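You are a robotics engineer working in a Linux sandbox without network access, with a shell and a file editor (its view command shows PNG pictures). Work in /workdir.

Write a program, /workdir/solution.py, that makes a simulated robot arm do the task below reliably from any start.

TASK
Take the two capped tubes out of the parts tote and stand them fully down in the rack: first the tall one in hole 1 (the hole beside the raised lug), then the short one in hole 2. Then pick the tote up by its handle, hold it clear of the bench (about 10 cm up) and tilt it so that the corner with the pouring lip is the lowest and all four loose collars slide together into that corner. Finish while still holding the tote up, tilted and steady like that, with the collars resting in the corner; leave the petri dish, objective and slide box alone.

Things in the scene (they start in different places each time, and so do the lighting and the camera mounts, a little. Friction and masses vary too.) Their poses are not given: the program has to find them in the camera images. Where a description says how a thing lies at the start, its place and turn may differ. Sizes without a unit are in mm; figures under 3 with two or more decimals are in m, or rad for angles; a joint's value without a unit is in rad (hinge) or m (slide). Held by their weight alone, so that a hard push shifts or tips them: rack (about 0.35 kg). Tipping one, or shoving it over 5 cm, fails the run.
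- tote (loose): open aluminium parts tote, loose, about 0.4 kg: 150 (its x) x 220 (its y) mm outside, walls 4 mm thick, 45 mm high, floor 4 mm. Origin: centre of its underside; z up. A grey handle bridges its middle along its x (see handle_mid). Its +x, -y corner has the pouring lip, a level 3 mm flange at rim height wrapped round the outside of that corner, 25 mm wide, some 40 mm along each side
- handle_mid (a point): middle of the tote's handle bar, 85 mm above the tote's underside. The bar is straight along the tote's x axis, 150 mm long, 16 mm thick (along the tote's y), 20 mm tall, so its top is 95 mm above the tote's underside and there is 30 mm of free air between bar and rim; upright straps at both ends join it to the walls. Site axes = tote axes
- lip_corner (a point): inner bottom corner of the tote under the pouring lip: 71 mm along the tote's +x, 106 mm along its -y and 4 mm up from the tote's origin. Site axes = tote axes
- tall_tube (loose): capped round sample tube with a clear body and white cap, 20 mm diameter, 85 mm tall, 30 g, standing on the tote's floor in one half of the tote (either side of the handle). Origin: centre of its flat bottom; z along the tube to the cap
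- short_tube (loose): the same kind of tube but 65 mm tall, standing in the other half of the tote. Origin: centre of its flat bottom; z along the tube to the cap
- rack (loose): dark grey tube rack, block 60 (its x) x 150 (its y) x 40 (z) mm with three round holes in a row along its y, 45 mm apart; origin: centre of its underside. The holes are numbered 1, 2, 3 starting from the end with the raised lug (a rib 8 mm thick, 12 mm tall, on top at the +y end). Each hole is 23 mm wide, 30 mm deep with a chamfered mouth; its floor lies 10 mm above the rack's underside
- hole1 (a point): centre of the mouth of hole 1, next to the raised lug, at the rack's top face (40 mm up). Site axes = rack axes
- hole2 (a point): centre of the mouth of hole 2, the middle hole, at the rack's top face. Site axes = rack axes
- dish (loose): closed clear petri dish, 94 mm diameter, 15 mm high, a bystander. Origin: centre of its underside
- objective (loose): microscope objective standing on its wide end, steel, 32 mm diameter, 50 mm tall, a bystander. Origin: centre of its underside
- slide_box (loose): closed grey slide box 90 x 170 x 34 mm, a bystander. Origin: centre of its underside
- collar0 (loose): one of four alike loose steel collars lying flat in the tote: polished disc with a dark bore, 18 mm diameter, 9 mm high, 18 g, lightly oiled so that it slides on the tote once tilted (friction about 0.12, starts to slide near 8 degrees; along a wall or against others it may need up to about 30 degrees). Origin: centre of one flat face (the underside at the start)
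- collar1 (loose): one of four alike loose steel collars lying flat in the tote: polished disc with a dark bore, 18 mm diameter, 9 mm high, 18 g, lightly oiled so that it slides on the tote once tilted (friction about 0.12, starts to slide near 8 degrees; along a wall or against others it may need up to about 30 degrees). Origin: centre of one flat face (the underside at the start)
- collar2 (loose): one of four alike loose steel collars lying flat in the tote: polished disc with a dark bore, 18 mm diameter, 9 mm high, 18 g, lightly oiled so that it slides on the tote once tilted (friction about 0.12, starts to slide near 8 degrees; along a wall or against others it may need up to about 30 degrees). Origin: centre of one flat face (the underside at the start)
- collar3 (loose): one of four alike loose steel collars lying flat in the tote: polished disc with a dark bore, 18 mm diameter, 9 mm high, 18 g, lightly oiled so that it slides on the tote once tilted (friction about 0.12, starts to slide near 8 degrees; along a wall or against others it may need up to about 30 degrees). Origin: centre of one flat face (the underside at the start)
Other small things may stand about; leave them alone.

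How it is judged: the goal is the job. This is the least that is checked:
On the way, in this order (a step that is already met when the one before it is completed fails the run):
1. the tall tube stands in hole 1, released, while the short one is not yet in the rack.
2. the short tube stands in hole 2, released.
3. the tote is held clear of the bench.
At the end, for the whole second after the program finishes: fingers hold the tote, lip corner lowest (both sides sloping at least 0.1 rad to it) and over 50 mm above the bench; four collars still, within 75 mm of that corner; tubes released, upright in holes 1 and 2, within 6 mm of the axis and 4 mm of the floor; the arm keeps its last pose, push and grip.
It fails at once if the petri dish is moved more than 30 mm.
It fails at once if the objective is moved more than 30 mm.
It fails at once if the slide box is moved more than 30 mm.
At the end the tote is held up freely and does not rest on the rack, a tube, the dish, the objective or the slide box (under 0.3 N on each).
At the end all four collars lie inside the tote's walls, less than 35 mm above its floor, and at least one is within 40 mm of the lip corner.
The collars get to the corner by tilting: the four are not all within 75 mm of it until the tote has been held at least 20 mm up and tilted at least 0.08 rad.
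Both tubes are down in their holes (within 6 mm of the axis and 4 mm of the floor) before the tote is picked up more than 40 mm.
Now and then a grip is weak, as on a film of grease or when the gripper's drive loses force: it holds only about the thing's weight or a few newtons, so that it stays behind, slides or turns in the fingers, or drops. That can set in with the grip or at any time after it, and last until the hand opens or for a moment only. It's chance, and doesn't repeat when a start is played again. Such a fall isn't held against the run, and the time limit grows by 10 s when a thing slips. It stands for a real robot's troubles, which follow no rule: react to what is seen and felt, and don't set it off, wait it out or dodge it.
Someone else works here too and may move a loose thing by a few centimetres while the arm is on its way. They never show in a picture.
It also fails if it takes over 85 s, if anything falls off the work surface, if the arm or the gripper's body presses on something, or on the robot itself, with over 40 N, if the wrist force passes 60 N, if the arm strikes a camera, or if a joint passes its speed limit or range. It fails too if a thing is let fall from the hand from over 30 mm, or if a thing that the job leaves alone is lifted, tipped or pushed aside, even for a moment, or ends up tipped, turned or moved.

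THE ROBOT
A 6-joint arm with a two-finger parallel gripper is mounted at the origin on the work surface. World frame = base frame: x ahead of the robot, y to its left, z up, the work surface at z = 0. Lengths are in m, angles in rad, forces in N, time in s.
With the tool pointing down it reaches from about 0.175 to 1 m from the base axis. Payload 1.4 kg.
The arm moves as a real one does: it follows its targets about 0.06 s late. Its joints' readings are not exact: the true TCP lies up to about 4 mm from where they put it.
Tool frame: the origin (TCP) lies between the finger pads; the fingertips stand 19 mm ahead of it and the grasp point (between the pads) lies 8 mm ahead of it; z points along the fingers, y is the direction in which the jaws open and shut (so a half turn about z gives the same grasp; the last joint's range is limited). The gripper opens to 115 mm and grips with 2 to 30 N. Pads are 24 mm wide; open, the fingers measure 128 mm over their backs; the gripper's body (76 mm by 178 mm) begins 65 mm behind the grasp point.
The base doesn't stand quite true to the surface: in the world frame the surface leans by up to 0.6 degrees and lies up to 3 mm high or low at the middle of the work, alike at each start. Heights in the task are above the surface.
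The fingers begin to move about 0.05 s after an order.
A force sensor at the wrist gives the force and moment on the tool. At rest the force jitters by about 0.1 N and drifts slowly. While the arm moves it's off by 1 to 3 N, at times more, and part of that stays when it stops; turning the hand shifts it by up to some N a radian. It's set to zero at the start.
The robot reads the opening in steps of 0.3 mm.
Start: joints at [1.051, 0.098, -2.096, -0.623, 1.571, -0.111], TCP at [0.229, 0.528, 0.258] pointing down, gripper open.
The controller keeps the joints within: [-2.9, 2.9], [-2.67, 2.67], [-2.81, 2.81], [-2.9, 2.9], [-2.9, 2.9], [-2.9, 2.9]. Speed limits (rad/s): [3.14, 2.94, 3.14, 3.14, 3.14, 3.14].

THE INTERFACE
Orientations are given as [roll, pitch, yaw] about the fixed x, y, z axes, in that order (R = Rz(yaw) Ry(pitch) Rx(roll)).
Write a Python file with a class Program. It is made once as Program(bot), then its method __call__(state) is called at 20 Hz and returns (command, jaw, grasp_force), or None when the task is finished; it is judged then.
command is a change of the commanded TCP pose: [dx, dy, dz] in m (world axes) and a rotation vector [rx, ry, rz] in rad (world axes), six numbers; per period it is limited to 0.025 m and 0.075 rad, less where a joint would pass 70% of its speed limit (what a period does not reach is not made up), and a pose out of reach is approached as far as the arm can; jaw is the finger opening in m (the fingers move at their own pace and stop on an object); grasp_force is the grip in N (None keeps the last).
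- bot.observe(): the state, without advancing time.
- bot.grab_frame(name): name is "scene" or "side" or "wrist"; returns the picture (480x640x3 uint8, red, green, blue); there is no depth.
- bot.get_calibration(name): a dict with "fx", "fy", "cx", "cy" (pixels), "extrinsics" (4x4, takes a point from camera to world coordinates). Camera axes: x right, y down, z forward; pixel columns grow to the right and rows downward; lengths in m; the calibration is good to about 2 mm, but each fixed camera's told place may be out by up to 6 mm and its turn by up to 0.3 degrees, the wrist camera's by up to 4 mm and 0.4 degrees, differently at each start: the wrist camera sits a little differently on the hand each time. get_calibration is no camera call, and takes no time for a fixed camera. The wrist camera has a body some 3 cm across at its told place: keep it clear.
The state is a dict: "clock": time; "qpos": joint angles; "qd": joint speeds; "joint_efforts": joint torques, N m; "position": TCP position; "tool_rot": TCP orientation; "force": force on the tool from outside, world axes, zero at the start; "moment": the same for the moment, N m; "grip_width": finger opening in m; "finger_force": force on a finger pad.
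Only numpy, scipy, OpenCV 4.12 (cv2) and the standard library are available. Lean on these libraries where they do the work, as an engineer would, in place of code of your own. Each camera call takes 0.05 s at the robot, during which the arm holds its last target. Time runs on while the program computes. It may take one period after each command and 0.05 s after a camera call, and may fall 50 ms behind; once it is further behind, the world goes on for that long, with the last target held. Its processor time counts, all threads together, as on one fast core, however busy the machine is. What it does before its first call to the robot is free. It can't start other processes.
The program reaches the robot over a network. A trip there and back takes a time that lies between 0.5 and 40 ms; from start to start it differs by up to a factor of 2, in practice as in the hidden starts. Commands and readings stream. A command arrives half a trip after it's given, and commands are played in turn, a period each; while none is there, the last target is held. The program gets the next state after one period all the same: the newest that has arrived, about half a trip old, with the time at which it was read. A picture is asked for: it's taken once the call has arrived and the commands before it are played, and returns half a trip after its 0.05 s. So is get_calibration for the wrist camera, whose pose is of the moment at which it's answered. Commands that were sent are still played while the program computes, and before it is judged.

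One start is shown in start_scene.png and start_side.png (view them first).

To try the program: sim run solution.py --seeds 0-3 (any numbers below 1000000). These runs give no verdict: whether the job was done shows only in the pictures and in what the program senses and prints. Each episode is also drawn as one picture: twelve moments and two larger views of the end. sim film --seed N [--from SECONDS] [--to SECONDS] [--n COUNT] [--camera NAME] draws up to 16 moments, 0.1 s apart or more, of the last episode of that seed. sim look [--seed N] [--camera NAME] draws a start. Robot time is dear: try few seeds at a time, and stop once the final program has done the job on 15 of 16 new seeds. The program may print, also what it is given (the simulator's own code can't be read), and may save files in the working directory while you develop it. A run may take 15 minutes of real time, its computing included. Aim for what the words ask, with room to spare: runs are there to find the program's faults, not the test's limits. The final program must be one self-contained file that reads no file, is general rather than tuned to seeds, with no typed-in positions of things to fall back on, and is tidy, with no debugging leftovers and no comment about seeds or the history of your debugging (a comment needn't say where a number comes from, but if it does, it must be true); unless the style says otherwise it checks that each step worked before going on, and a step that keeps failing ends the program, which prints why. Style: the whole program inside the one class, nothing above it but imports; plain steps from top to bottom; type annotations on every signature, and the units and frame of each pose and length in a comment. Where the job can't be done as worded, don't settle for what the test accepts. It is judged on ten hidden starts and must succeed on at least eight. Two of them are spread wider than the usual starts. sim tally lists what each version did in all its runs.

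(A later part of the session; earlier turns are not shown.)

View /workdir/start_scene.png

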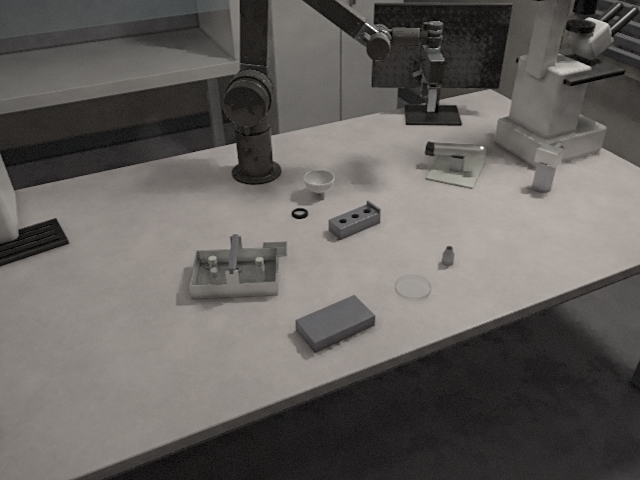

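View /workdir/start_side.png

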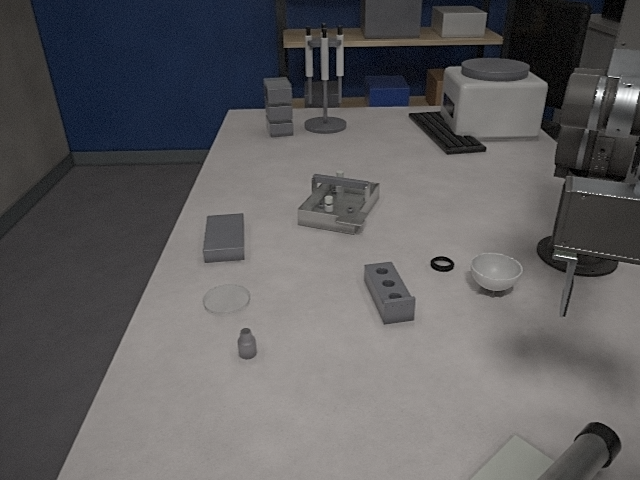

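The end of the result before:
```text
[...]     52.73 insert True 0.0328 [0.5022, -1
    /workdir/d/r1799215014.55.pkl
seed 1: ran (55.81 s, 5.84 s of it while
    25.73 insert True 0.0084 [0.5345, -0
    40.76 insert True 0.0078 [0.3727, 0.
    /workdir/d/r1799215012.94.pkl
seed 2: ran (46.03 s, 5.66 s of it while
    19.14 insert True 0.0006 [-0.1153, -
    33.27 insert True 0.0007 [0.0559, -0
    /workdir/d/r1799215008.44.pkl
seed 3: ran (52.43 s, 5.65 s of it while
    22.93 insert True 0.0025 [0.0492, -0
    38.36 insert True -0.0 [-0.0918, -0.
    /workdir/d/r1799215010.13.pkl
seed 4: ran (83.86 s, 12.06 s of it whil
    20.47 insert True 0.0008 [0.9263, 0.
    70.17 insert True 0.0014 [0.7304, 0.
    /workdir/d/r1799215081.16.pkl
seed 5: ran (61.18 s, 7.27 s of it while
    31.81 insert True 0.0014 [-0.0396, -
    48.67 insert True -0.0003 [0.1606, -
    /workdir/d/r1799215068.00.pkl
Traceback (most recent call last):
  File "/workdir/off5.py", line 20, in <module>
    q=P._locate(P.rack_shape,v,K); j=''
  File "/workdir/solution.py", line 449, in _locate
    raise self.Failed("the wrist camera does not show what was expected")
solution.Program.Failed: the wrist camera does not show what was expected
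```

```bash
cd /workdir; sed -i 's/if support < 0.35:/if support < 0.05:/' solution.py; python3 off5.py; python3 show.py d/r1799215010.13.pkl "[6,7,8]"
```

View /workdir/m.png

```text
d/r1799215008.44.pkl
  tote 0.65 [518.4 -90.4   2.8] -0.218 0.32
  tote 0.67 [518.5 -90.8   3. ] -0.217 0.31
  tote 0.72 [518.2 -91.1   2.2] -0.218 0.3
  tote 0.71 [518.8 -90.6   3.1] -0.217 0.28
  rack 0.2 0.7 [610.4 165.9   3. ]  | held [0.43, 0.46, 0.5, 0.57, 0.62, 0.63, 0.6, 0.53] [-0.5  0. ]
  rack 0.13 0.76 [610.2 166.1   0.2] [610.4 166.1   1.3] | held [0.39, 0.44, 0.55, 0.64, 0.69, 0.7, 0.66, 0.6] [-0.5  0. ]
  tote 0.55 [518.7 -90.1   3.1] -0.221 0.28
  rack 0.2 0.73 [610.5 165.7   2.5]  | held [0.43, 0.45, 0.46, 0.48, 0.52, 0.53, 0.52, 0.48] [-0.2  0. ]
  rack 0.12 0.74 [610.  166.6   1.4] [610.3 166.    1.4] | held [0.4, 0.47, 0.54, 0.61, 0.65, 0.66, 0.63, 0.56] [-0.5  0. ]
  tote 0.63 [517.8 -90.9   2.6] -0.218 0.3
d/r1799215010.13.pkl
  tote 0.58 [ 529.2 -156.     2.9] 2.188 0.31
  tote 0.64 [ 529.3 -156.1    2.8] 2.188 0.33
  tote 0.66 [ 529.2 -156.2    3.1] 2.189 0.31
  tote 0.65 [ 529.7 -158.3    8.8] 2.187 0.27
  rack 0.2 0.7 [466.3 339.5  -0.5]  | held [0.46, 0.51, 0.55, 0.56, 0.55, 0.52, 0.48, 0.45] [1.5 0. ]
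  rack 0.13 0.26 [440.5 335.8  -5.5] [441.1 336.3  -3.3] | held [0.31, 0.37, 0.43, 0.49, 0.5, 0.48, 0.47, 0.45] [1.5 0. ]
  tote 0.68 [ 528.9 -156.3    2.6] 2.185 0.28
  rack 0.2 0.63 [466.5 337.1   0.8]  | held [0.27, 0.34, 0.39, 0.43, 0.43, 0.39, 0.34, 0.3] [-0.8  0. ]
  rack 0.12 0.64 [465.7 338.1   0.7] [466.3 337.4   0. ] | held [0.25, 0.32, 0.38, 0.41, 0.4, 0.37, 0.35, 0.32] [-0.8  0.5]
  tote 0.73 [ 528.9 -156.2    3.1] 2.189 0.29
d/r1799215012.94.pkl
  tote 0.64 [ 412.2 -273.2    3.2] -1.074 0.28
  tote 0.69 [ 412.  -273.     3.4] -1.073 0.28
  tote 0.66 [ 411.9 -273.1    3.2] -1.073 0.29
  tote 0.63 [ 411.8 -273.4    3.6] -1.074 0.26
  rack 0.2 0.63 [380.7 283.1  -6. ]  | held [0.33, 0.41, 0.47, 0.5, 0.51, 0.48, 0.43, 0.38] [1.2 0. ]
  rack 0.12 0.74 [380.9 281.6  -4.6] [380.9 282.4  -1.7] | held [0.38, 0.44, 0.49, 0.53, 0.54, 0.51, 0.48, 0.44] [1.2 0. ]
  rack 0.12 0.8 [381.2 282.5  -0.6] [380.6 281.6  -5.1] | held [0.35, 0.42, 0.49, 0.54, 0.55, 0.52, 0.47, 0.42] [1.2 0. ]
  tote 0.51 [ 423.4 -267.4    3.2] -1.077 0.26
  rack 0.19 0.47 [381.5 281.8  -0.7]  | held [0.31, 0.38, 0.42, 0.44, 0.44, 0.41, 0.35, 0.24] [-0.5  0. ]
  rack 0.11 0.37 [400.3 282.7 -14.1] [400.7 283.   -6.7] | held [0.26, 0.34, 0.42, 0.47, 0.48, 0.46, 0.41, 0.37] [-0.8  0. ]
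d/r1799215014.55.pkl
  tote 0.64 [ 494.7 -158.3    2.9] -1.443 0.28
  tote 0.69 [ 494.6 -157.9    2.9] -1.443 0.29
  tote 0.6 [ 494.7 -157.6    3. ] -1.442 0.29
  tote 0.69 [ 494.8 -158.4    3.7] -1.442 0.28
  rack 0.2 0.67 [506.3 329.6   1.4]  | held [0.47, 0.5, 0.56, 0.6, 0.62, 0.6, 0.56, 0.48] [-0.8  0.5]
  rack 0.13 0.71 [506.1 329.3   1.5] [506.2 329.5   1.8] | held [0.41, 0.45, 0.48, 0.51, 0.53, 0.52, 0.47, 0.38] [-0.5  0.5]
  tote 0.63 [ 504.8 -156.2    3.3] -1.442 0.28
  rack 0.2 0.71 [506.7 329.3   1.1]  | held [0.39, 0.42, 0.47, 0.51, 0.51, 0.48, 0.43, 0.38] [-0.5  0.5]
  rack 0.12 0.54 [523.2 288.7   1.4] [523.3 288.6   1.1] | held [0.41, 0.47, 0.51, 0.54, 0.55, 0.54, 0.48, 0.42] [-0.5  0.5]
  rack 0.2 0.72 [506.5 329.6   0.9]  | held [0.4, 0.45, 0.51, 0.54, 0.54, 0.51, 0.46, 0.42] [-0.2  0.5]
  rack 0.12 0.57 [523.1 288.7   1.1] [523.2 288.8   0.7] | held [0.44, 0.49, 0.53, 0.55, 0.56, 0.54, 0.49, 0.44] [-0.2  0.5]
d/r1799215068.00.pkl
  tote 0.67 [582.1  -4.1   2.8] 0.631 0.28
  tote 0.66 [581.8  -4.9   2.2] 0.631 0.27
  tote 0.72 [581.9  -5.    1.8] 0.631 0.28
  tote 0.68 [581.7  -4.7   2.9] 0.633 0.25
  tote 0.66 [582.3  -4.6   3.1] 0.63 0.28
  tote 0.66 [581.9  -4.9   2.2] 0.63 0.28
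  tote 0.66 [581.9  -5.    1.8] 0.631 0.29
  tote 0.67 [581.7  -4.7   2.9] 0.633 0.27
  rack 0.2 0.64 [369.1 313.3   1.9]  | held [0.33, 0.35, 0.36, 0.36, 0.34, 0.31, 0.27, 0.29] [-2.8 -0.5]
  rack 0.13 0.76 [367.8 313.1  -3. ] [368.9 313.5   0.5] | held [0.42, 0.42, 0.41, 0.39, 0.34, 0.31, 0.31, 0.32] [-2.8 -0.5]
  tote 0.61 [581.3  -4.6   2. ] 0.631 0.27
d/r1799215081.16.pkl
  tote 0.56 [ 530.  -250.     4.1] -2.277 0.3
  tote 0.63 [ 529.8 -249.8    3.7] -2.277 0.29
  tote 0.69 [ 529.9 -250.     3.2] -2.277 0.3
  tote 0.6 [ 530.  -249.5    3.8] -2.277 0.28
  rack 0.2 0.75 [587.1 320.    1.7]  | held [0.46, 0.51, 0.57, 0.59, 0.57, 0.51, 0.44, 0.41] [0.5 0.5]
  rack 0.13 0.73 [586.8 319.9   1.7] [586.9 319.9   1.8] | held [0.51, 0.56, 0.62, 0.64, 0.63, 0.57, 0.5, 0.45] [0.5 0.5]
  tote 0.48 [ 538.2 -256.4    4.1] -2.28 0.27
  tote 0.71 [ 530.2 -250.3    3.3] -2.276 0.3
  tote 0.65 [ 530.3 -250.2    3.2] -2.277 0.3
  tote 0.57 [ 530.1 -250.1    3.6] -2.277 0.3
  tote 0.52 [ 538.  -256.4    3.9] -2.277 0.26
```

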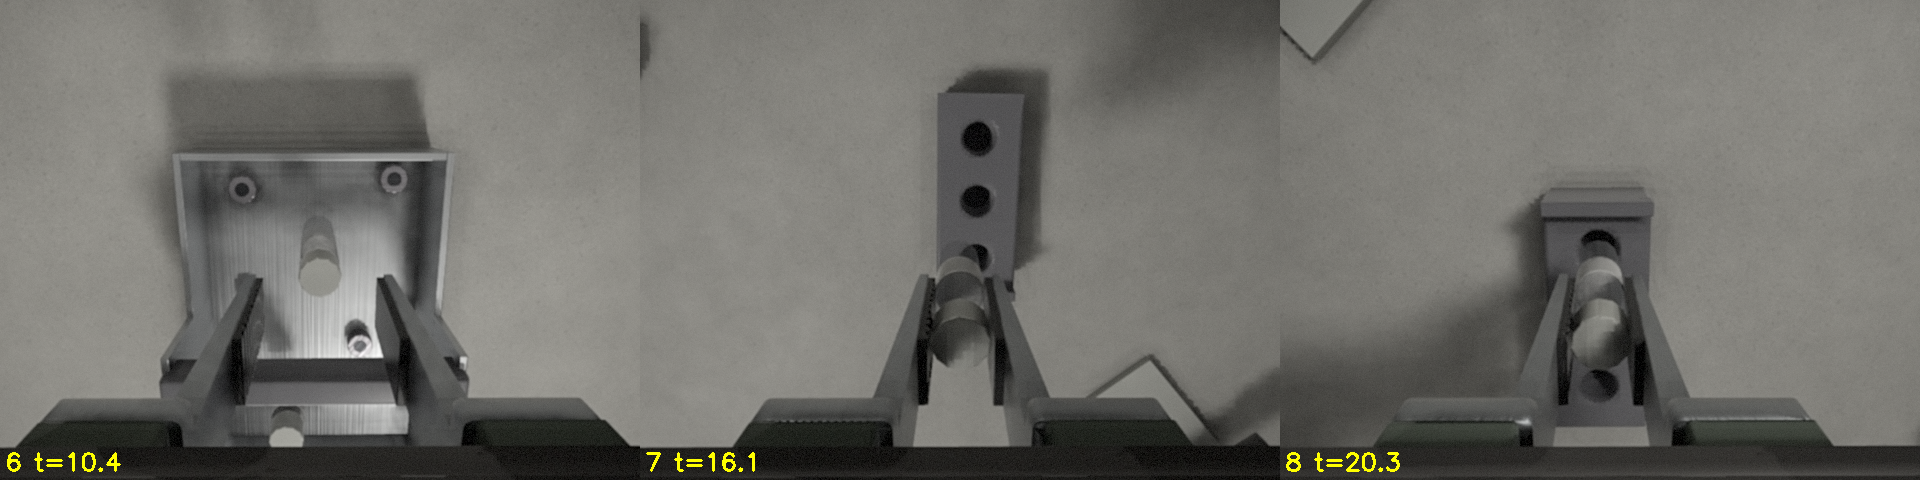

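```bash
cd /workdir; python3 - <<'E'
s=open('solution.py').read()
def cut(a,b,new):
    global s
    i=s.index(a);j=s.index(b,i); s=s[:i]+new+s[j:]
cut("    def __init__(","    # ---------------------------------------------------------------- seeing",'''    def __init__(self, bot: Any) -> None:
        cv2.setNumThreads(1)
        self.bot = bot
        self.tote_shape = self._make_tote()
        self.rack_shape = self._make_rack()
        self.collar_shape = self._make_collar()
        self.state: dict = {}
        self.goal = np.eye(4)  # pose at which the TCP is wanted now
        self.told_mount = np.eye(4)  # pose of the wrist camera as the robot tells it, tool frame
        self.true_mount = np.eye(4)  # pose of the wrist camera as measured, tool frame
        self.tote = np.eye(4)  # pose of the tote as last seen
        self.rack = np.eye(4)  # pose of the rack as last seen
        self.feet: dict[Program.Tube, np.ndarray] = {}  # where tubes were seen to stand, tote frame
        self.racked: list[Program.Tube] = []
        self.held: Optional[np.ndarray] = None  # pose of the thing in the fingers, tool frame
        self.left_at: Optional[np.ndarray] = None  # world point at which it last left the fingers
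        self.jaw = self.FULLY_OPEN
        self.grip = self.TUBE_GRIP
        self.steps = self._job()

    def __call__(self, state: dict) -> Optional[Command]:
        self.state = state
        try:
            return next(self.steps, None)
        except self.Failed as reason:
            print(f"Stopped: {reason}")
            return None

    # ---------------------------------------------------------------- the job

    def _job(self) -> Steps:
        self.goal = self._tool()
        self._calibrate_wrist_camera()
        fixed = [self._look("scene"), self._look("side")]
        self.tote = self._find_on_bench(self.tote_shape, fixed)
        self.rack = self._find_on_bench(self.rack_shape, fixed)
        yield from self._retry("finding the rack", self._survey_rack)
        for tube in self.TUBES:
            yield from self._retry(f"racking the {tube.name}", self._rack_tube, tube)
            self.racked.append(tube)
            self.left_at = None
        if not (yield from self._retry("tilting the tote", self._pour)):
            raise self.Failed("the tote is held tilted, but not all four collars are seen at rest in the corner")
        print("Done: both tubes are racked and the collars rest in the lip corner.")

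    def _retry(self, what: str, step: Callable[..., Steps], *args: Any) -> Steps:
        for _ in range(self.TRIES):
            try:
                return (yield from step(*args))
            except self.Failed as reason:
                print(f"{self.state['clock']:.1f} s, {what}: {reason}")
            yield from self._rise(watch=False)
        raise self.Failed(f"{what} failed {self.TRIES} times")

    def _survey_rack(self) -> Steps:
        """Looks at the whole rack, to be sure which end has the lug."""
        yield from self._move(self._above(self._apply(self.rack, (0, 0, 0.25)), self._yaw(self.goal), 0.055))
        view = yield from self._steady_look()
        self._locate_rack(view)
        self.rack = self._right_way_round(self.rack_shape, view, self.rack)

    # ---------------------------------------------------------------- the tubes

    def _rack_tube(self, tube: Tube) -> Steps:
        if self.held is None and self._left_over(self.rack, 0.08):
            if (yield from self._is_racked(tube)):
                return
        if self.held is None:
            yield from self._pick(tube)
        yield from self._insert(tube)
        if not (yield from self._is_racked(tube)):
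            raise self.Failed("it is not standing in its hole")

    def _left_over(self, pose: np.ndarray, radius: float) -> bool:
        """Whether the tube left the fingers within radius of the thing at this pose, seen from above."""
        return self.left_at is not None and np.linalg.norm((self.left_at - pose[:3, 3])[:2]) < radius

    def _pick(self, tube: Tube) -> Steps:
        if tube not in self.feet and (self.left_at is None or self._left_over(self.tote, 0.14)):
            yield from self._survey_tote(tube)
        if tube in self.feet:
            yield from self._pick_from_tote(tube)
        elif self.left_at is not None:
            yield from self._pick_fallen(tube)
        else:
            raise self.Failed("it is not seen standing in the tote")

    def _survey_tote(self, tube: Tube) -> Steps:
        """Looks into the tote from three places and notes where this tube and any later one stand."""
        self.jaw = self.FULLY_OPEN
        near = np.copysign(0.055, np.linalg.solve(self.tote, self.goal[:, 3])[1])  # tote frame y
        views = []
        for y in (near, 0, -near):
            yield from self._move(self._above(self._apply(self.tote, (0, y, 0.19)), self._yaw(self.tote), 0.05))
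            view = yield from self._steady_look()
            self._locate_tote(view)
            views.append(self._seen_from(self.tote, view))
        wanted = self.TUBES[self.TUBES.index(tube):]
        options = [[self._search(self._make_tube(one.length), views, (0, y, self.TOTE_FLOOR), (0.062, 0.040), 0.0008)[0]
                    for one, y in zip(wanted, halves)] for halves in ((-0.057, 0.057), (0.057, -0.057))]
        self.log("tubes", [[(round(s, 2), p[:2, 3].round(4).tolist()) for s, p in o] for o in options])
        best = max(options, key=lambda option: sum(score for score, _ in option))
        self.feet = {one: pose[:3, 3] for one, (score, pose) in zip(wanted, best) if score > 0.05}

    def _pick_from_tote(self, tube: Tube) -> Steps:
        """Takes the standing tube from above, with the jaws opening along the handle."""
        foot = self.feet.pop(tube)
        side = np.sign(foot[1])
        dodge = side * max(0.027 - abs(foot[1]), 0) * self.tote[:3, 1]  # world shift that clears the handle
        self.jaw = 0.045
        hover = self._above(self._apply(self.tote, (foot[0], foot[1], 0.13)) + dodge,
                            self._yaw(self.tote) + side * np.pi / 2, insist=abs(foot[1]) < 0.04)
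        yield from self._move(hover, from_above=True)
        yield from self._settle()
        pose = self._standing_at(tube, self._look("wrist"), self._apply(self.tote, foot))
        if pose is None:
            raise self.Failed("it is no longer where it was seen")
        grasp = hover.copy()
        grasp[:3, 3] = self._apply(pose, (0, 0, tube.length - tube.depth + self.FINGERTIP)) + dodge
        yield from self._descend(grasp)
        yield from self._take(self._pose(pose[:3, 3], (0, 0, self._yaw(grasp))), 0.020, self.TUBE_GRIP)
        yield from self._carry(self._rise(), grasp)

    def _pick_fallen(self, tube: Tube) -> Steps:
        self.jaw = self.FULLY_OPEN
        for dx, dy in ((0,0),(0,.15),(0,-.15)):
            yield from self._move(self._above(np.r_[self.left_at[:2]+(dx,dy), 0.28], 0, 0.03))
            yield from self._steady_look()
        self._look("side");self._look("scene")
        self.TRIES=0; raise ValueError

    def _insert(self, tube: Tube) -> Steps:
        """Stands the held tube in its hole and lets go of it."""
        def tube_at(height: float, nudge: Sequence[float] = (0, 0)) -> np.ndarray:
            """The TCP pose that holds the tube upright, its foot this high over the hole's floor."""
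            foot = self._apply(self.rack, (0, tube.hole_y, self.HOLE_FLOOR + height))
            return self._pose(foot, (0, 0, heading)) @ self._pose((*nudge, 0)) @ np.linalg.inv(self.held)

        # Choose the hand's heading: clear of everything known, with the least turning.
        options = []
        for heading in self._yaw(self.goal) + np.arange(24) * np.pi / 12:
            seated = tube_at(0)
            if self._can_reach(seated, self.RELEASE_JAW):
                options.append((np.abs(self._wrist(seated) - self._wrist(self.goal)).sum(), heading))
        if not options:
            raise self.Failed("there is no room for the hand at the hole")
        heading = min(options)[1]

        # See the hole from straight above, then again with the tube just over it.
        self.grip = self.TUBE_GRIP
        over = self._apply(self.rack, (0, tube.hole_y, self.TRAVEL_Z))
        yield from self._move(self._above(over, self._yaw(tube_at(0)), 0.06, insist=True))
        far = yield from self._steady_look()
        self._measure_held_tube(tube, far)
        self._locate_rack(far)
        yield from self._move(tube_at(0.045), from_above=True)
        yield from self._settle()
        near = self._look("wrist")
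        self._measure_held_tube(tube, near)
        self._hide_racked_tubes(near)
        support, rack = self._refine(self.rack_shape, near, self.rack)
        if support < 0.5:
            raise self.Failed("the rack is no longer where it was seen")
        self.rack = self._fit(self.rack_shape, [far, near], rack, (0.002, 0.002, 0.002, 0, 0, 0.02), (4, 3, 2))
        self.log("joint", self.rack[:3, 3])

        # A light grip lets the chamfer swing the tube in. If it still sticks, try a little to each side.
        self.grip = self.LIGHT_GRIP
        for nudge in 0.002 * np.array([(0, 0), (1, 0), (-1, 0), (0, 1), (0, -1)]):  # tube frame
            yield from self._move(tube_at(0.036, nudge))
            yield from self._settle()
            for height, speed in ((0.024, 0.015), (0.005, 0.035), (-0.005, 0.012)):
                if (yield from self._feel_to(tube_at(height, nudge), speed, 4.0)):
                    break
            left = self.state["position"][2] - tube_at(0)[2, 3]
            self.log("insert", nudge, left)
            if left < 0.012:
                yield from self._let_go(self.RELEASE_JAW)
                return
        raise self.Failed("it does not go into the hole")

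    def _measure_held_tube(self, tube: Tube, view: View) -> None:
        """Sees how far the tube has slid or turned between the pads, and masks it out of the picture."""
        shape, in_hand = self._make_tube(tube.length), self._seen_from(view.tool, view)
        score, held = self._match(shape, in_hand, [self.held], self._shifts(np.arange(-3, 3.1, 0.5), [0], range(-2, 5)))
        turned = [self._pose(turn=(0, turn, 0)) @ self.held for turn in np.arange(-0.12, 0.13, 0.04)]
        slipped = self._match(shape, in_hand, turned, self._shifts(range(-4, 5), [0], range(-12, 30, 2)))
        if slipped[0] > score + 0.12:
            held = slipped[1]
        before = self.held
        self.held = self._fit(shape, [in_hand], held, (0.001, 0.0005, 0.0005, 0, 0, 0), (2, 2))
        self.log("held", score, slipped[0], before[:3, 3], self.held[:3, 3], self.held[0, 2])
        self._hide(view, self._apply(view.tool @ self.held, shape.edges[:, 0] * (1.2, 1.2, 1)))

    def _hide_racked_tubes(self, view: View) -> None:
        for tube in self.racked:
            rings = self._make_tube(tube.length).edges[:, 0] * (1.2, 1.2, 1) + (0, tube.hole_y, self.HOLE_FLOOR)
            self._hide(view, self._apply(self.rack, rings[rings[:, 2] > self.RACK_TOP - 0.005]))

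    def _is_racked(self, tube: Tube) -> Steps:
        """Looks whether the tube stands fully down in its hole."""
        self.jaw = max(self.jaw, self.RELEASE_JAW)
        yield from self._rise(0.15)
        hole = self._apply(self.rack, (0, tube.hole_y, self.HOLE_FLOOR))
        if np.linalg.norm(self.goal[:2, 3] - hole[:2]) > 0.01 or self.goal[2, 2] > -0.98:
            yield from self._move(self._above(np.r_[hole[:2], 0.15], self._yaw(self.goal)))
        self.jaw = 0.06
        view = yield from self._steady_look()
        return self._standing_at(tube, view, hole) is not None

    def _standing_at(self, tube: Tube, view: View, foot: np.ndarray) -> Optional[np.ndarray]:
        """The tube's exact pose if it stands within a few mm of the world point foot."""
        shape, near = self._make_tube(tube.length), np.arange(-4, 4.1, 0.5)
        shape = shape._replace(edges=shape.edges[shape.edges[:, 0, 2] > 0.04])
        score, pose = self._match(shape, view, [self._pose(foot)], self._shifts(near, near, [0]))
        pose = self._fit(shape, [view], pose, (0.001, 0.001, 0, 0, 0, 0), (2, 2))
        support = self._support(shape, view, pose)
        self.log("standing", score, support, pose[:3, 3] - foot)
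        return pose if support > 0.4 else None

    # ---------------------------------------------------------------- the tote

    def _pour(self) -> Steps:
        """Lifts and tilts the tote; returns whether the collars came to rest in the lip corner."""
        grasp = yield from self._take_tote()
        return (yield from self._carry(self._lift_and_tilt(grasp), grasp))

    def _take_tote(self) -> Steps:
        """Grips the middle of the handle, if it can with the camera on the lip's side; returns the TCP pose."""
        self.jaw = 0.055
        for attempt in range(3):
            over = self._apply(self.tote, (0, 0, 0.14))
            yield from self._move(self._above(over, self._yaw(self.tote), insist=attempt == 0), from_above=True)
            yield from self._settle()
            view = self._look("wrist")
            self._locate_tote(view)
            self.tote = self._right_way_round(self.tote_shape, view, self.tote)
            if np.linalg.norm(self._apply(self.tote, (0, 0, 0.14)) - over) < 0.008:
                grasp = self._above(self._apply(self.tote, self.HANDLE_MID - (0, 0, 0.003)), self._yaw(self.tote))
                yield from self._descend(grasp)
                yield from self._take(self.tote, 0.016, self.TOTE_GRIP)
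                return grasp
        raise self.Failed("the tote does not stay in one place")

    def _lift_and_tilt(self, grasp: np.ndarray) -> Steps:
        def tilted(bearing: float) -> np.ndarray:
            """The TCP pose at which the tote slopes down toward this direction, an angle from its x."""
            axis = self.tote[:3, :3] @ (-np.sin(bearing), np.cos(bearing), 0)
            pose = self._pose(turn=self.POUR_TILT * axis) @ grasp
            pose[:3, 3] = grasp[:3, 3] + (0, 0, 0.165)
            return pose

        yield from self._move(self._pose((0, 0, 0.11)) @ grasp, 0.18)
        self._look_at_held_tote()
        for bearings in ([-0.785], [-1.2, -0.4, -0.785], [-0.3, -1.3, -0.785]):  # the later ones rock it
            for bearing in bearings:
                yield from self._move(tilted(bearing), 0.15, 0.5)
            before = None
            for _ in range(3):
                yield from self._wait(0.35)
                collars = self._collars_in_corner(self._look_at_held_tote())
                if len(collars) == 4 and before is not None and len(before) == 4:
                    if np.linalg.norm(collars[:, None] - before, axis=2).min(1).max() < 0.002:
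                        return True
                before = collars
        return False

    def _look_at_held_tote(self) -> View:
        """Checks that the tote still sits in the fingers as it was taken; returns a view in its frame."""
        view = self._look("wrist")
        view = self._seen_from(view.tool, view)
        turned = [self._pose(turn=(0, turn, 0)) @ self.held for turn in np.arange(-0.06, 0.061, 0.02)]
        held = self._match(self.tote_shape, view, turned, self._shifts((-2, 0, 2), (-1, 0, 1), (-2, 0, 2, 4, 6)))[1]
        held = self._fit(self.tote_shape, [view], held, (0.001, 0.001, 0.001, 0.005, 0.01, 0.005))
        support = self._support(self.tote_shape, view, held)
        self.log("tote held", support, self.held[:3, 3], held[:3, 3], held[:2, 2])
        if support < 0.45:
            raise self.Failed("it has slid or turned in the fingers")
        return self._seen_from(held, view)

    def _collars_in_corner(self, view: View) -> np.ndarray:
        """The places of the collars near the lip corner; the view and the places are in the tote frame."""
        found = self._search(self.collar_shape, [view], (0.03, -0.065, self.TOTE_FLOOR), (0.035, 0.035), 0.0008, count=4)
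        self.log([(round(s, 2), (1000 * p[:2, 3]).round().tolist()) for s, p in found])
        places = np.array([pose[:3, 3] for score, pose in found if score > 0.38]).reshape(-1, 3)
        return places[np.linalg.norm(places - self.LIP_CORNER, axis=1) < 0.070]

    # ---------------------------------------------------------------- gripping

    def _descend(self, grasp: np.ndarray) -> Steps:
        """Lines the open fingers up over the TCP pose grasp, then feels its way down to it."""
        lined_up = grasp.copy()
        lined_up[2, 3] = self.goal[2, 3] - 0.005
        yield from self._move(lined_up)
        if (yield from self._feel_to(grasp, 0.05, 5.0)):
            raise self.Failed("the fingers met something on the way down")
        yield from self._settle()

    def _take(self, pose: np.ndarray, width: float, force: float) -> Steps:
        """Shuts the jaws on a thing of this width that is at this pose."""
        opening = self.jaw
        self.jaw, self.grip = 0.0, force
        yield from self._wait(0.25)
        for _ in range(15):
            before = self.state["grip_width"]
            yield from self._wait(0.1)
            if abs(self.state["grip_width"] - before) < 0.0005:
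                break
        closed = self.state["grip_width"]
        if abs(closed - width) > 0.003:
            yield from self._let_go(opening)
            raise self.Failed(f"the jaws shut to {1000 * closed:.0f} mm instead of {1000 * width:.0f} mm")
        self.held = np.linalg.inv(self._tool()) @ pose

    def _carry(self, steps: Steps, grasp: np.ndarray) -> Steps:
        """Runs steps with a thing in the hand; if the grip fails, sets it back down at the TCP pose grasp."""
        try:
            while self.state["finger_force"] > 0.4 * self.grip:
                yield next(steps)
            raise self.Failed("the grip has gone weak")
        except StopIteration as end:
            return end.value
        except self.Failed:
            if self.held is not None:
                yield from self._move(self._pose((0, 0, min(self.goal[2, 3] - grasp[2, 3], 0.035))) @ grasp, 0.2, 0.8)
                yield from self._feel_to(grasp, 0.03, 7.0)
                yield from self._let_go(0.045)
            raise

    def _let_go(self, jaw: float) -> Steps:
        self.jaw, self.held, self.left_at = jaw, None, self.goal[:3, 3]
        for _ in range(20):
            yield self._step(self.goal)
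            if self.state["grip_width"] > jaw - 0.004:
                return

    # ---------------------------------------------------------------- moving

    def _step(self, goal: np.ndarray) -> Command:
        """The command that takes the TCP on to the pose goal; fails if the held thing is gone."""
        if self.held is not None and self.state["grip_width"] < 0.012:
            self.held, self.left_at = None, self.state["position"]
            raise self.Failed("it slipped out of the fingers")
        turn = Rotation.from_matrix(goal[:3, :3] @ self.goal[:3, :3].T).as_rotvec()
        command = np.r_[goal[:3, 3] - self.goal[:3, 3], turn]
        self.goal = goal
        return command, self.jaw, self.grip

    def _wait(self, time: float) -> Steps:
        for _ in range(round(time / self.PERIOD)):
            yield self._step(self.goal)

    def _move(self, end: np.ndarray, speed: float = 0.48, turn_speed: float = 1.4, from_above: bool = False) -> Steps:
        """Goes smoothly to the TCP pose end; the speeds are peak values in m/s and rad/s.

        With from_above, the path keeps its height until it is nearly over the end.
        """
        start = self.goal
        distance = np.linalg.norm(end[:3, 3] - start[:3, 3])
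        wrist = self._wrist(end) - self._wrist(start)
        swing = self._bearing(end[:3, 3]) - self._bearing(start[:3, 3])
        turn = np.linalg.norm(wrist + (0, 0, swing)) + min(abs(swing), np.linalg.norm(wrist[:2]))
        time = 1.65 * max(distance / speed, turn / turn_speed, abs(swing) / 1.5, np.abs(wrist).max() / 2.0)
        count = int(max(time, 0.3 + 1.8 * np.sqrt(distance)) / self.PERIOD) + 1
        sinking = from_above and end[2, 3] < start[2, 3]
        span = min(count, 20)
        last = count + span // 3 if sinking else count
        for index in range(1, last + 1):
            pose = self._between(start, end, self._ease(index / count))
            if sinking:
                pose[2, 3] = end[2, 3] + (start[2, 3] - end[2, 3]) * self._ease((last - index) / span)
            yield self._step(pose)

    def _feel_to(self, end: np.ndarray, speed: float, limit: float) -> Steps:
        """Goes steadily to the TCP pose end; returns True if a force over limit stopped it."""
        start, rest = self.goal, self.state["force"]
        count = int(np.linalg.norm(end[:3, 3] - start[:3, 3]) / speed / self.PERIOD) + 1
        for index in range(1, count + 1):
            yield self._step(self._between(start, end, index / count))
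            if np.linalg.norm(self.state["force"] - rest) > limit:
                self.log("force", self.state["force"] - rest)
                yield self._step(self._pose((0, 0, 0.15 * speed)) @ self.goal)
                yield from self._wait(0.1)
                return True
        return False

    def _rise(self, height: float = TRAVEL_Z, watch: bool = True) -> Steps:
        """Goes straight up until the TCP is at least at this world z; unless watch, a drop does not end it."""
        while self.goal[2, 3] < height - 0.001:
            try:
                yield from self._move(self._pose((0, 0, height - self.goal[2, 3])) @ self.goal, 0.25)
            except self.Failed:
                if watch:
                    raise

    def _settle(self) -> Steps:
        """Waits until the arm has caught up with its goal and stopped swinging."""
        for _ in range(20):
            before = self.state["position"]
            yield self._step(self.goal)
            now = self.state["position"]
            if np.linalg.norm(now - self.goal[:3, 3]) < 0.0012 and np.linalg.norm(now - before) < 0.0004:
                return

    def _steady_look(self) -> Steps:
        yield from self._wait(0.15)
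        return self._look("wrist")

    def _above(self, point: np.ndarray, yaw: float, back: float = 0.0, insist: bool = False) -> np.ndarray:
        """A TCP pose pointing down at a world point, set back along the tool's x.

        Of the two equal grasps, yaw and yaw + pi, it takes one that leaves the last joint
        well inside its range: yaw if it is to insist, else the one that needs less turning.
        """
        def cost(pose: np.ndarray) -> float:
            twist = self._wrist(pose)[2]
            turn = abs(twist - self._wrist(self.goal)[2])
            return turn + 100 * (abs(twist) > (2.65 if turn < 0.5 else 2.4))

        first, second = (self._pose(point, (0, 0, angle)) @ self._pose((-back, 0, 0), (np.pi, 0, 0))
                         for angle in (yaw, yaw + np.pi))
        return first if cost(first) <= cost(second) + 10 * insist else second

    def _can_reach(self, pose: np.ndarray, jaw: float) -> bool:
        """Whether the wrist allows this TCP pose, and the hand can come down to it past the tote and rack."""
        if abs(self._wrist(pose)[2]) > 2.2:
            return False
        half = 500 * jaw  # mm, as are the boxes of the fingers, body, camera and wrist, tool frame
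        boxes = [((-12, half, -25), (12, half + 9, 19)), ((-12, -half - 9, -25), (12, -half, 19)),
                 ((-12, half, -57), (12, half + 16, -25)), ((-12, -half - 16, -57), (12, -half, -25)),
                 ((-38, -89, -130), (38, 89, -57)), ((40, -20, -150), (92, 20, -110)),
                 ((-50, -50, -260), (50, 50, -130))]
        hand = self._apply(pose, np.vstack([
            self._shifts(*(np.linspace(a, b, (round(b - a) // 12) + 2) for a, b in zip(*box))) for box in boxes]))
        tubes = [((-0.01, one.hole_y - 0.01, 0), (0.01, one.hole_y + 0.01, self.HOLE_FLOOR + one.length))
                 for one in self.racked]
        tubes_in_tote = [(foot - (0.01, 0.01, 0), foot + (0.01, 0.01, one.length)) for one, foot in self.feet.items()]
        for frame, solids in ((self.rack, [*self.rack_shape.solids, *tubes]),
                              (self.tote, [*self.tote_shape.solids[1:], *tubes_in_tote])):
            points = self._apply(np.linalg.inv(frame), hand)
            for low, high in np.array(solids):
                if np.any((points[:, :2] > low[:2] - 0.004).all(1) & (points < high + 0.004).all(1)):
                    return False
        return True

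''')
s=s.replace('''    POUR_TILT = 0.60
''','''    POUR_TILT = 0.60
    RELEASE_JAW = 0.036
    TUBE_GRIP = 15.0
    LIGHT_GRIP = 6.0
    TOTE_GRIP = 30.0
''')
s=s.replace('''        view = view._replace(camera=view.camera @ self.mount, tool=view.camera @ np.linalg.inv(self.told))
''','''        tool = view.camera @ np.linalg.inv(self.told_mount)
        view = view._replace(camera=tool @ self.true_mount, tool=tool)
''').replace('''        self.told = np.linalg.inv(self._tool()) @ self.bot.get_calibration("wrist")["extrinsics"]
''','''        told = self.bot.get_calibration("wrist")["extrinsics"]
        self.told_mount = self.true_mount = np.linalg.inv(self._tool()) @ told
''').replace("self.mount = np.linalg.inv(self.told) @ np.linalg.inv(pose) @ self.told","self.true_mount = np.linalg.inv(pose) @ self.told_mount")
cut("    def _locate(","    def _match(",'''    def _locate_tote(self, view: View) -> None:
        pose = self._locate(self.tote_shape, view, self.tote)
        if pose is None:
            self.tote = self._find_on_bench(self.tote_shape, [self._look("scene"), self._look("side")])
            raise self.Failed("the tote is not where it was last seen")
        self.tote = pose

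    def _locate_rack(self, view: View) -> None:
        self._hide_racked_tubes(view)
        pose = self._locate(self.rack_shape, view, self.rack)
        if pose is None:
            pose = self._find_on_bench(self.rack_shape, [self._look("scene"), self._look("side")])
            same_way = np.cos(self._yaw(pose) - self._yaw(self.rack)) > 0
            self.rack = pose if same_way else pose @ self._pose(turn=(0, 0, np.pi))
            raise self.Failed("the rack is not where it was last seen")
        self.rack = pose

    def _locate(self, shape: Shape, view: View, guess: np.ndarray) -> Optional[np.ndarray]:
        """The exact pose of the tote or rack, if it stands within some cm of the pose guess."""
        support, pose = self._refine(shape, view, guess)
        if support < 0.58:
            yaws = self._yaw(guess) + np.arange(-0.45, 0.46, 0.045)
            rough = self._search(shape, [view], guess[:3, 3], (0.06, 0.06), 0.002, yaws)[0][1]
            support, pose = max((support, pose), self._refine(shape, view, rough), key=lambda match: match[0])
        return pose if support > 0.45 else None

    def _refine(self, shape: Shape, view: View, guess: np.ndarray) -> tuple[float, np.ndarray]:
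        """Support and exact pose of the tote or rack, which stands within a few mm of the pose guess."""
        turned = [guess @ self._pose(turn=(0, 0, yaw)) for yaw in np.arange(-0.03, 0.031, 0.015)]
        pose = self._match(shape, view, turned, self._shifts(range(-2, 3), range(-2, 3), (-3, 0, 3)))[1]
        pose = self._fit(shape, [view], pose, (0.002, 0.002, 0.002, 0, 0, 0.02))
        self.log("  refine", self._support(shape, view, pose), pose[:3, 3], self._yaw(pose))
        return self._support(shape, view, pose), pose

    def _right_way_round(self, shape: Shape, view: View, pose: np.ndarray) -> np.ndarray:
        """The pose, turned end for end if the picture shows the lip or lug at the other end."""
        other = pose @ self._pose(turn=(0, 0, np.pi))
        here, there = (self._support(shape._replace(edges=shape.mark), view, end) for end in (pose, other))
        self.log("ends", here, there)
        return other if there > here + 0.1 else pose

''')
s=s.replace('''    @staticmethod
    def _pose(''','''    def _wrist(self, pose: np.ndarray) -> np.ndarray:
        """How a TCP pose is tipped outward, tipped sideways and twisted: roughly the wrist's three joints."""
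        upright = self._pose(turn=(0, 0, -self._bearing(pose[:3, 3]))) @ pose @ self._pose(turn=(np.pi, 0, 0))
        return Rotation.from_matrix(upright[:3, :3]).as_euler("YXZ")

    def _between(self, start: np.ndarray, end: np.ndarray, share: float) -> np.ndarray:
        """The TCP pose a share of the way along a straight line, with the wrist turning evenly."""
        place = start[:3, 3] + share * (end[:3, 3] - start[:3, 3])
        wrist = Rotation.from_euler("YXZ", (1 - share) * self._wrist(start) + share * self._wrist(end))
        turn = Rotation.from_euler("z", self._bearing(place)) * wrist * Rotation.from_euler("x", np.pi)
        return self._pose(place, turn.as_rotvec())

    @staticmethod
    def _bearing(point: np.ndarray) -> float:
        """The direction in which the arm points to reach a world point; its wrist is 64 mm off that plane."""
        return float(np.arctan2(point[1], point[0]) - np.arcsin(0.064 / np.hypot(point[0], point[1])))

    @staticmethod
    def _ease(share: float) -> float:
        return (1 - np.cos(np.pi * np.clip(share, 0, 1))) / 2

    @staticmethod
    def _pose(''')
s=s.replace('''        pose[:3, :3], pose[:3, 3] = cv2.Rodrigues''','''        pose[:3, :3], pose[:3, 3] = cv2.Rodrigues''')
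s=s.replace("solids = [((-30, -75, 0), (30, 75, 36)),","solids = [((-30, -75, 0), (30, 75, 36.5)),")
open('solution.py','w').write(s)
E
cat > off6.py <<'E'
from off5 import *
pos={};rng=np.random.default_rng(0)
def add(k,v): pos.setdefault(k,[]).append(v)
for f in sorted(glob.glob('d/r*'))[1:9]:
    P,rec,V=load(f)
    for i in range(3,len(rec)-1):
        st=rec[i][3]; v=V[i]; T,K=rec[i+1][4:6]; p=st['position']; w=st['grip_width']
        offs=[r*np.array([np.cos(a),np.sin(a),0]) for a,r in zip(np.arange(4)*np.pi/2,rng.uniform(.012,.03,4))]
        if np.linalg.norm(p[:2]-K[:2,3])>.12:
            if w>.1 or .05<w<.06:
                add('tote+',P._refine(P.tote_shape,v,T)[0])
                for o in offs: add('tote-',P._refine(P.tote_shape,v,T@P._pose(o))[0])
            elif w>.04:
                best=[]
                for tb in P.TUBES:
                    L=[];P.log=lambda *a:L.append(a)
                    P._standing_at(tb,v,np.r_[p[:2],T[2,3]+.004]); best.append(L[-1][1:3])
                    for o in offs: P._standing_at(tb,v,np.r_[p[:2],T[2,3]+.004]+o); add('stand-',L[-1][2]);add('standscore-',L[-1][1])
                k=int(st['clock']>20 and 'r17992149' not in f and not(20<st['clock']<22 and '068' in f)); add('stand+',max(b[1] for b in best));add('standscore+',max(b[0] for b in best));add('standother',min(b[1] for b in best))
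        elif w<.03:
            h=P._pose((0,0,.065),(np.pi,0,0));P._hide(v, P._apply(v.tool @ h, P._make_tube(.085).edges[:, 0]*(1.2,1.2,1)))
            k='far' if p[2]>.17 else 'near'
            add(k+'+',P._refine(P.rack_shape,v,K)[0])
            for o in offs: add(k+'-',P._refine(P.rack_shape,v,K@P._pose(o))[0])
np.set_printoptions(precision=2)
for k in sorted(pos): print(k,len(pos[k]),np.percentile(pos[k],[0,5,25,50,75,95,100]))
E
python3 off6.py
```

```text
far+ 19 [0.53 0.53 0.62 0.7  0.72 0.73 0.74]
far- 76 [0.19 0.22 0.29 0.38 0.47 0.58 0.59]
near+ 20 [0.62 0.65 0.7  0.73 0.74 0.77 0.79]
near- 80 [0.21 0.24 0.29 0.38 0.47 0.57 0.63]
stand+ 23 [0.46 0.49 0.51 0.55 0.61 0.73 0.76]
stand- 184 [0.14 0.17 0.23 0.27 0.31 0.38 0.48]
standother 23 [0.31 0.32 0.38 0.45 0.49 0.63 0.66]
standscore+ 23 [0.39 0.39 0.46 0.55 0.65 0.77 0.77]
standscore- 184 [-0.04  0.03  0.12  0.17  0.23  0.3   0.52]
tote+ 57 [0.56 0.57 0.61 0.64 0.67 0.71 0.74]
tote- 228 [0.23 0.28 0.33 0.39 0.44 0.49 0.54]
```

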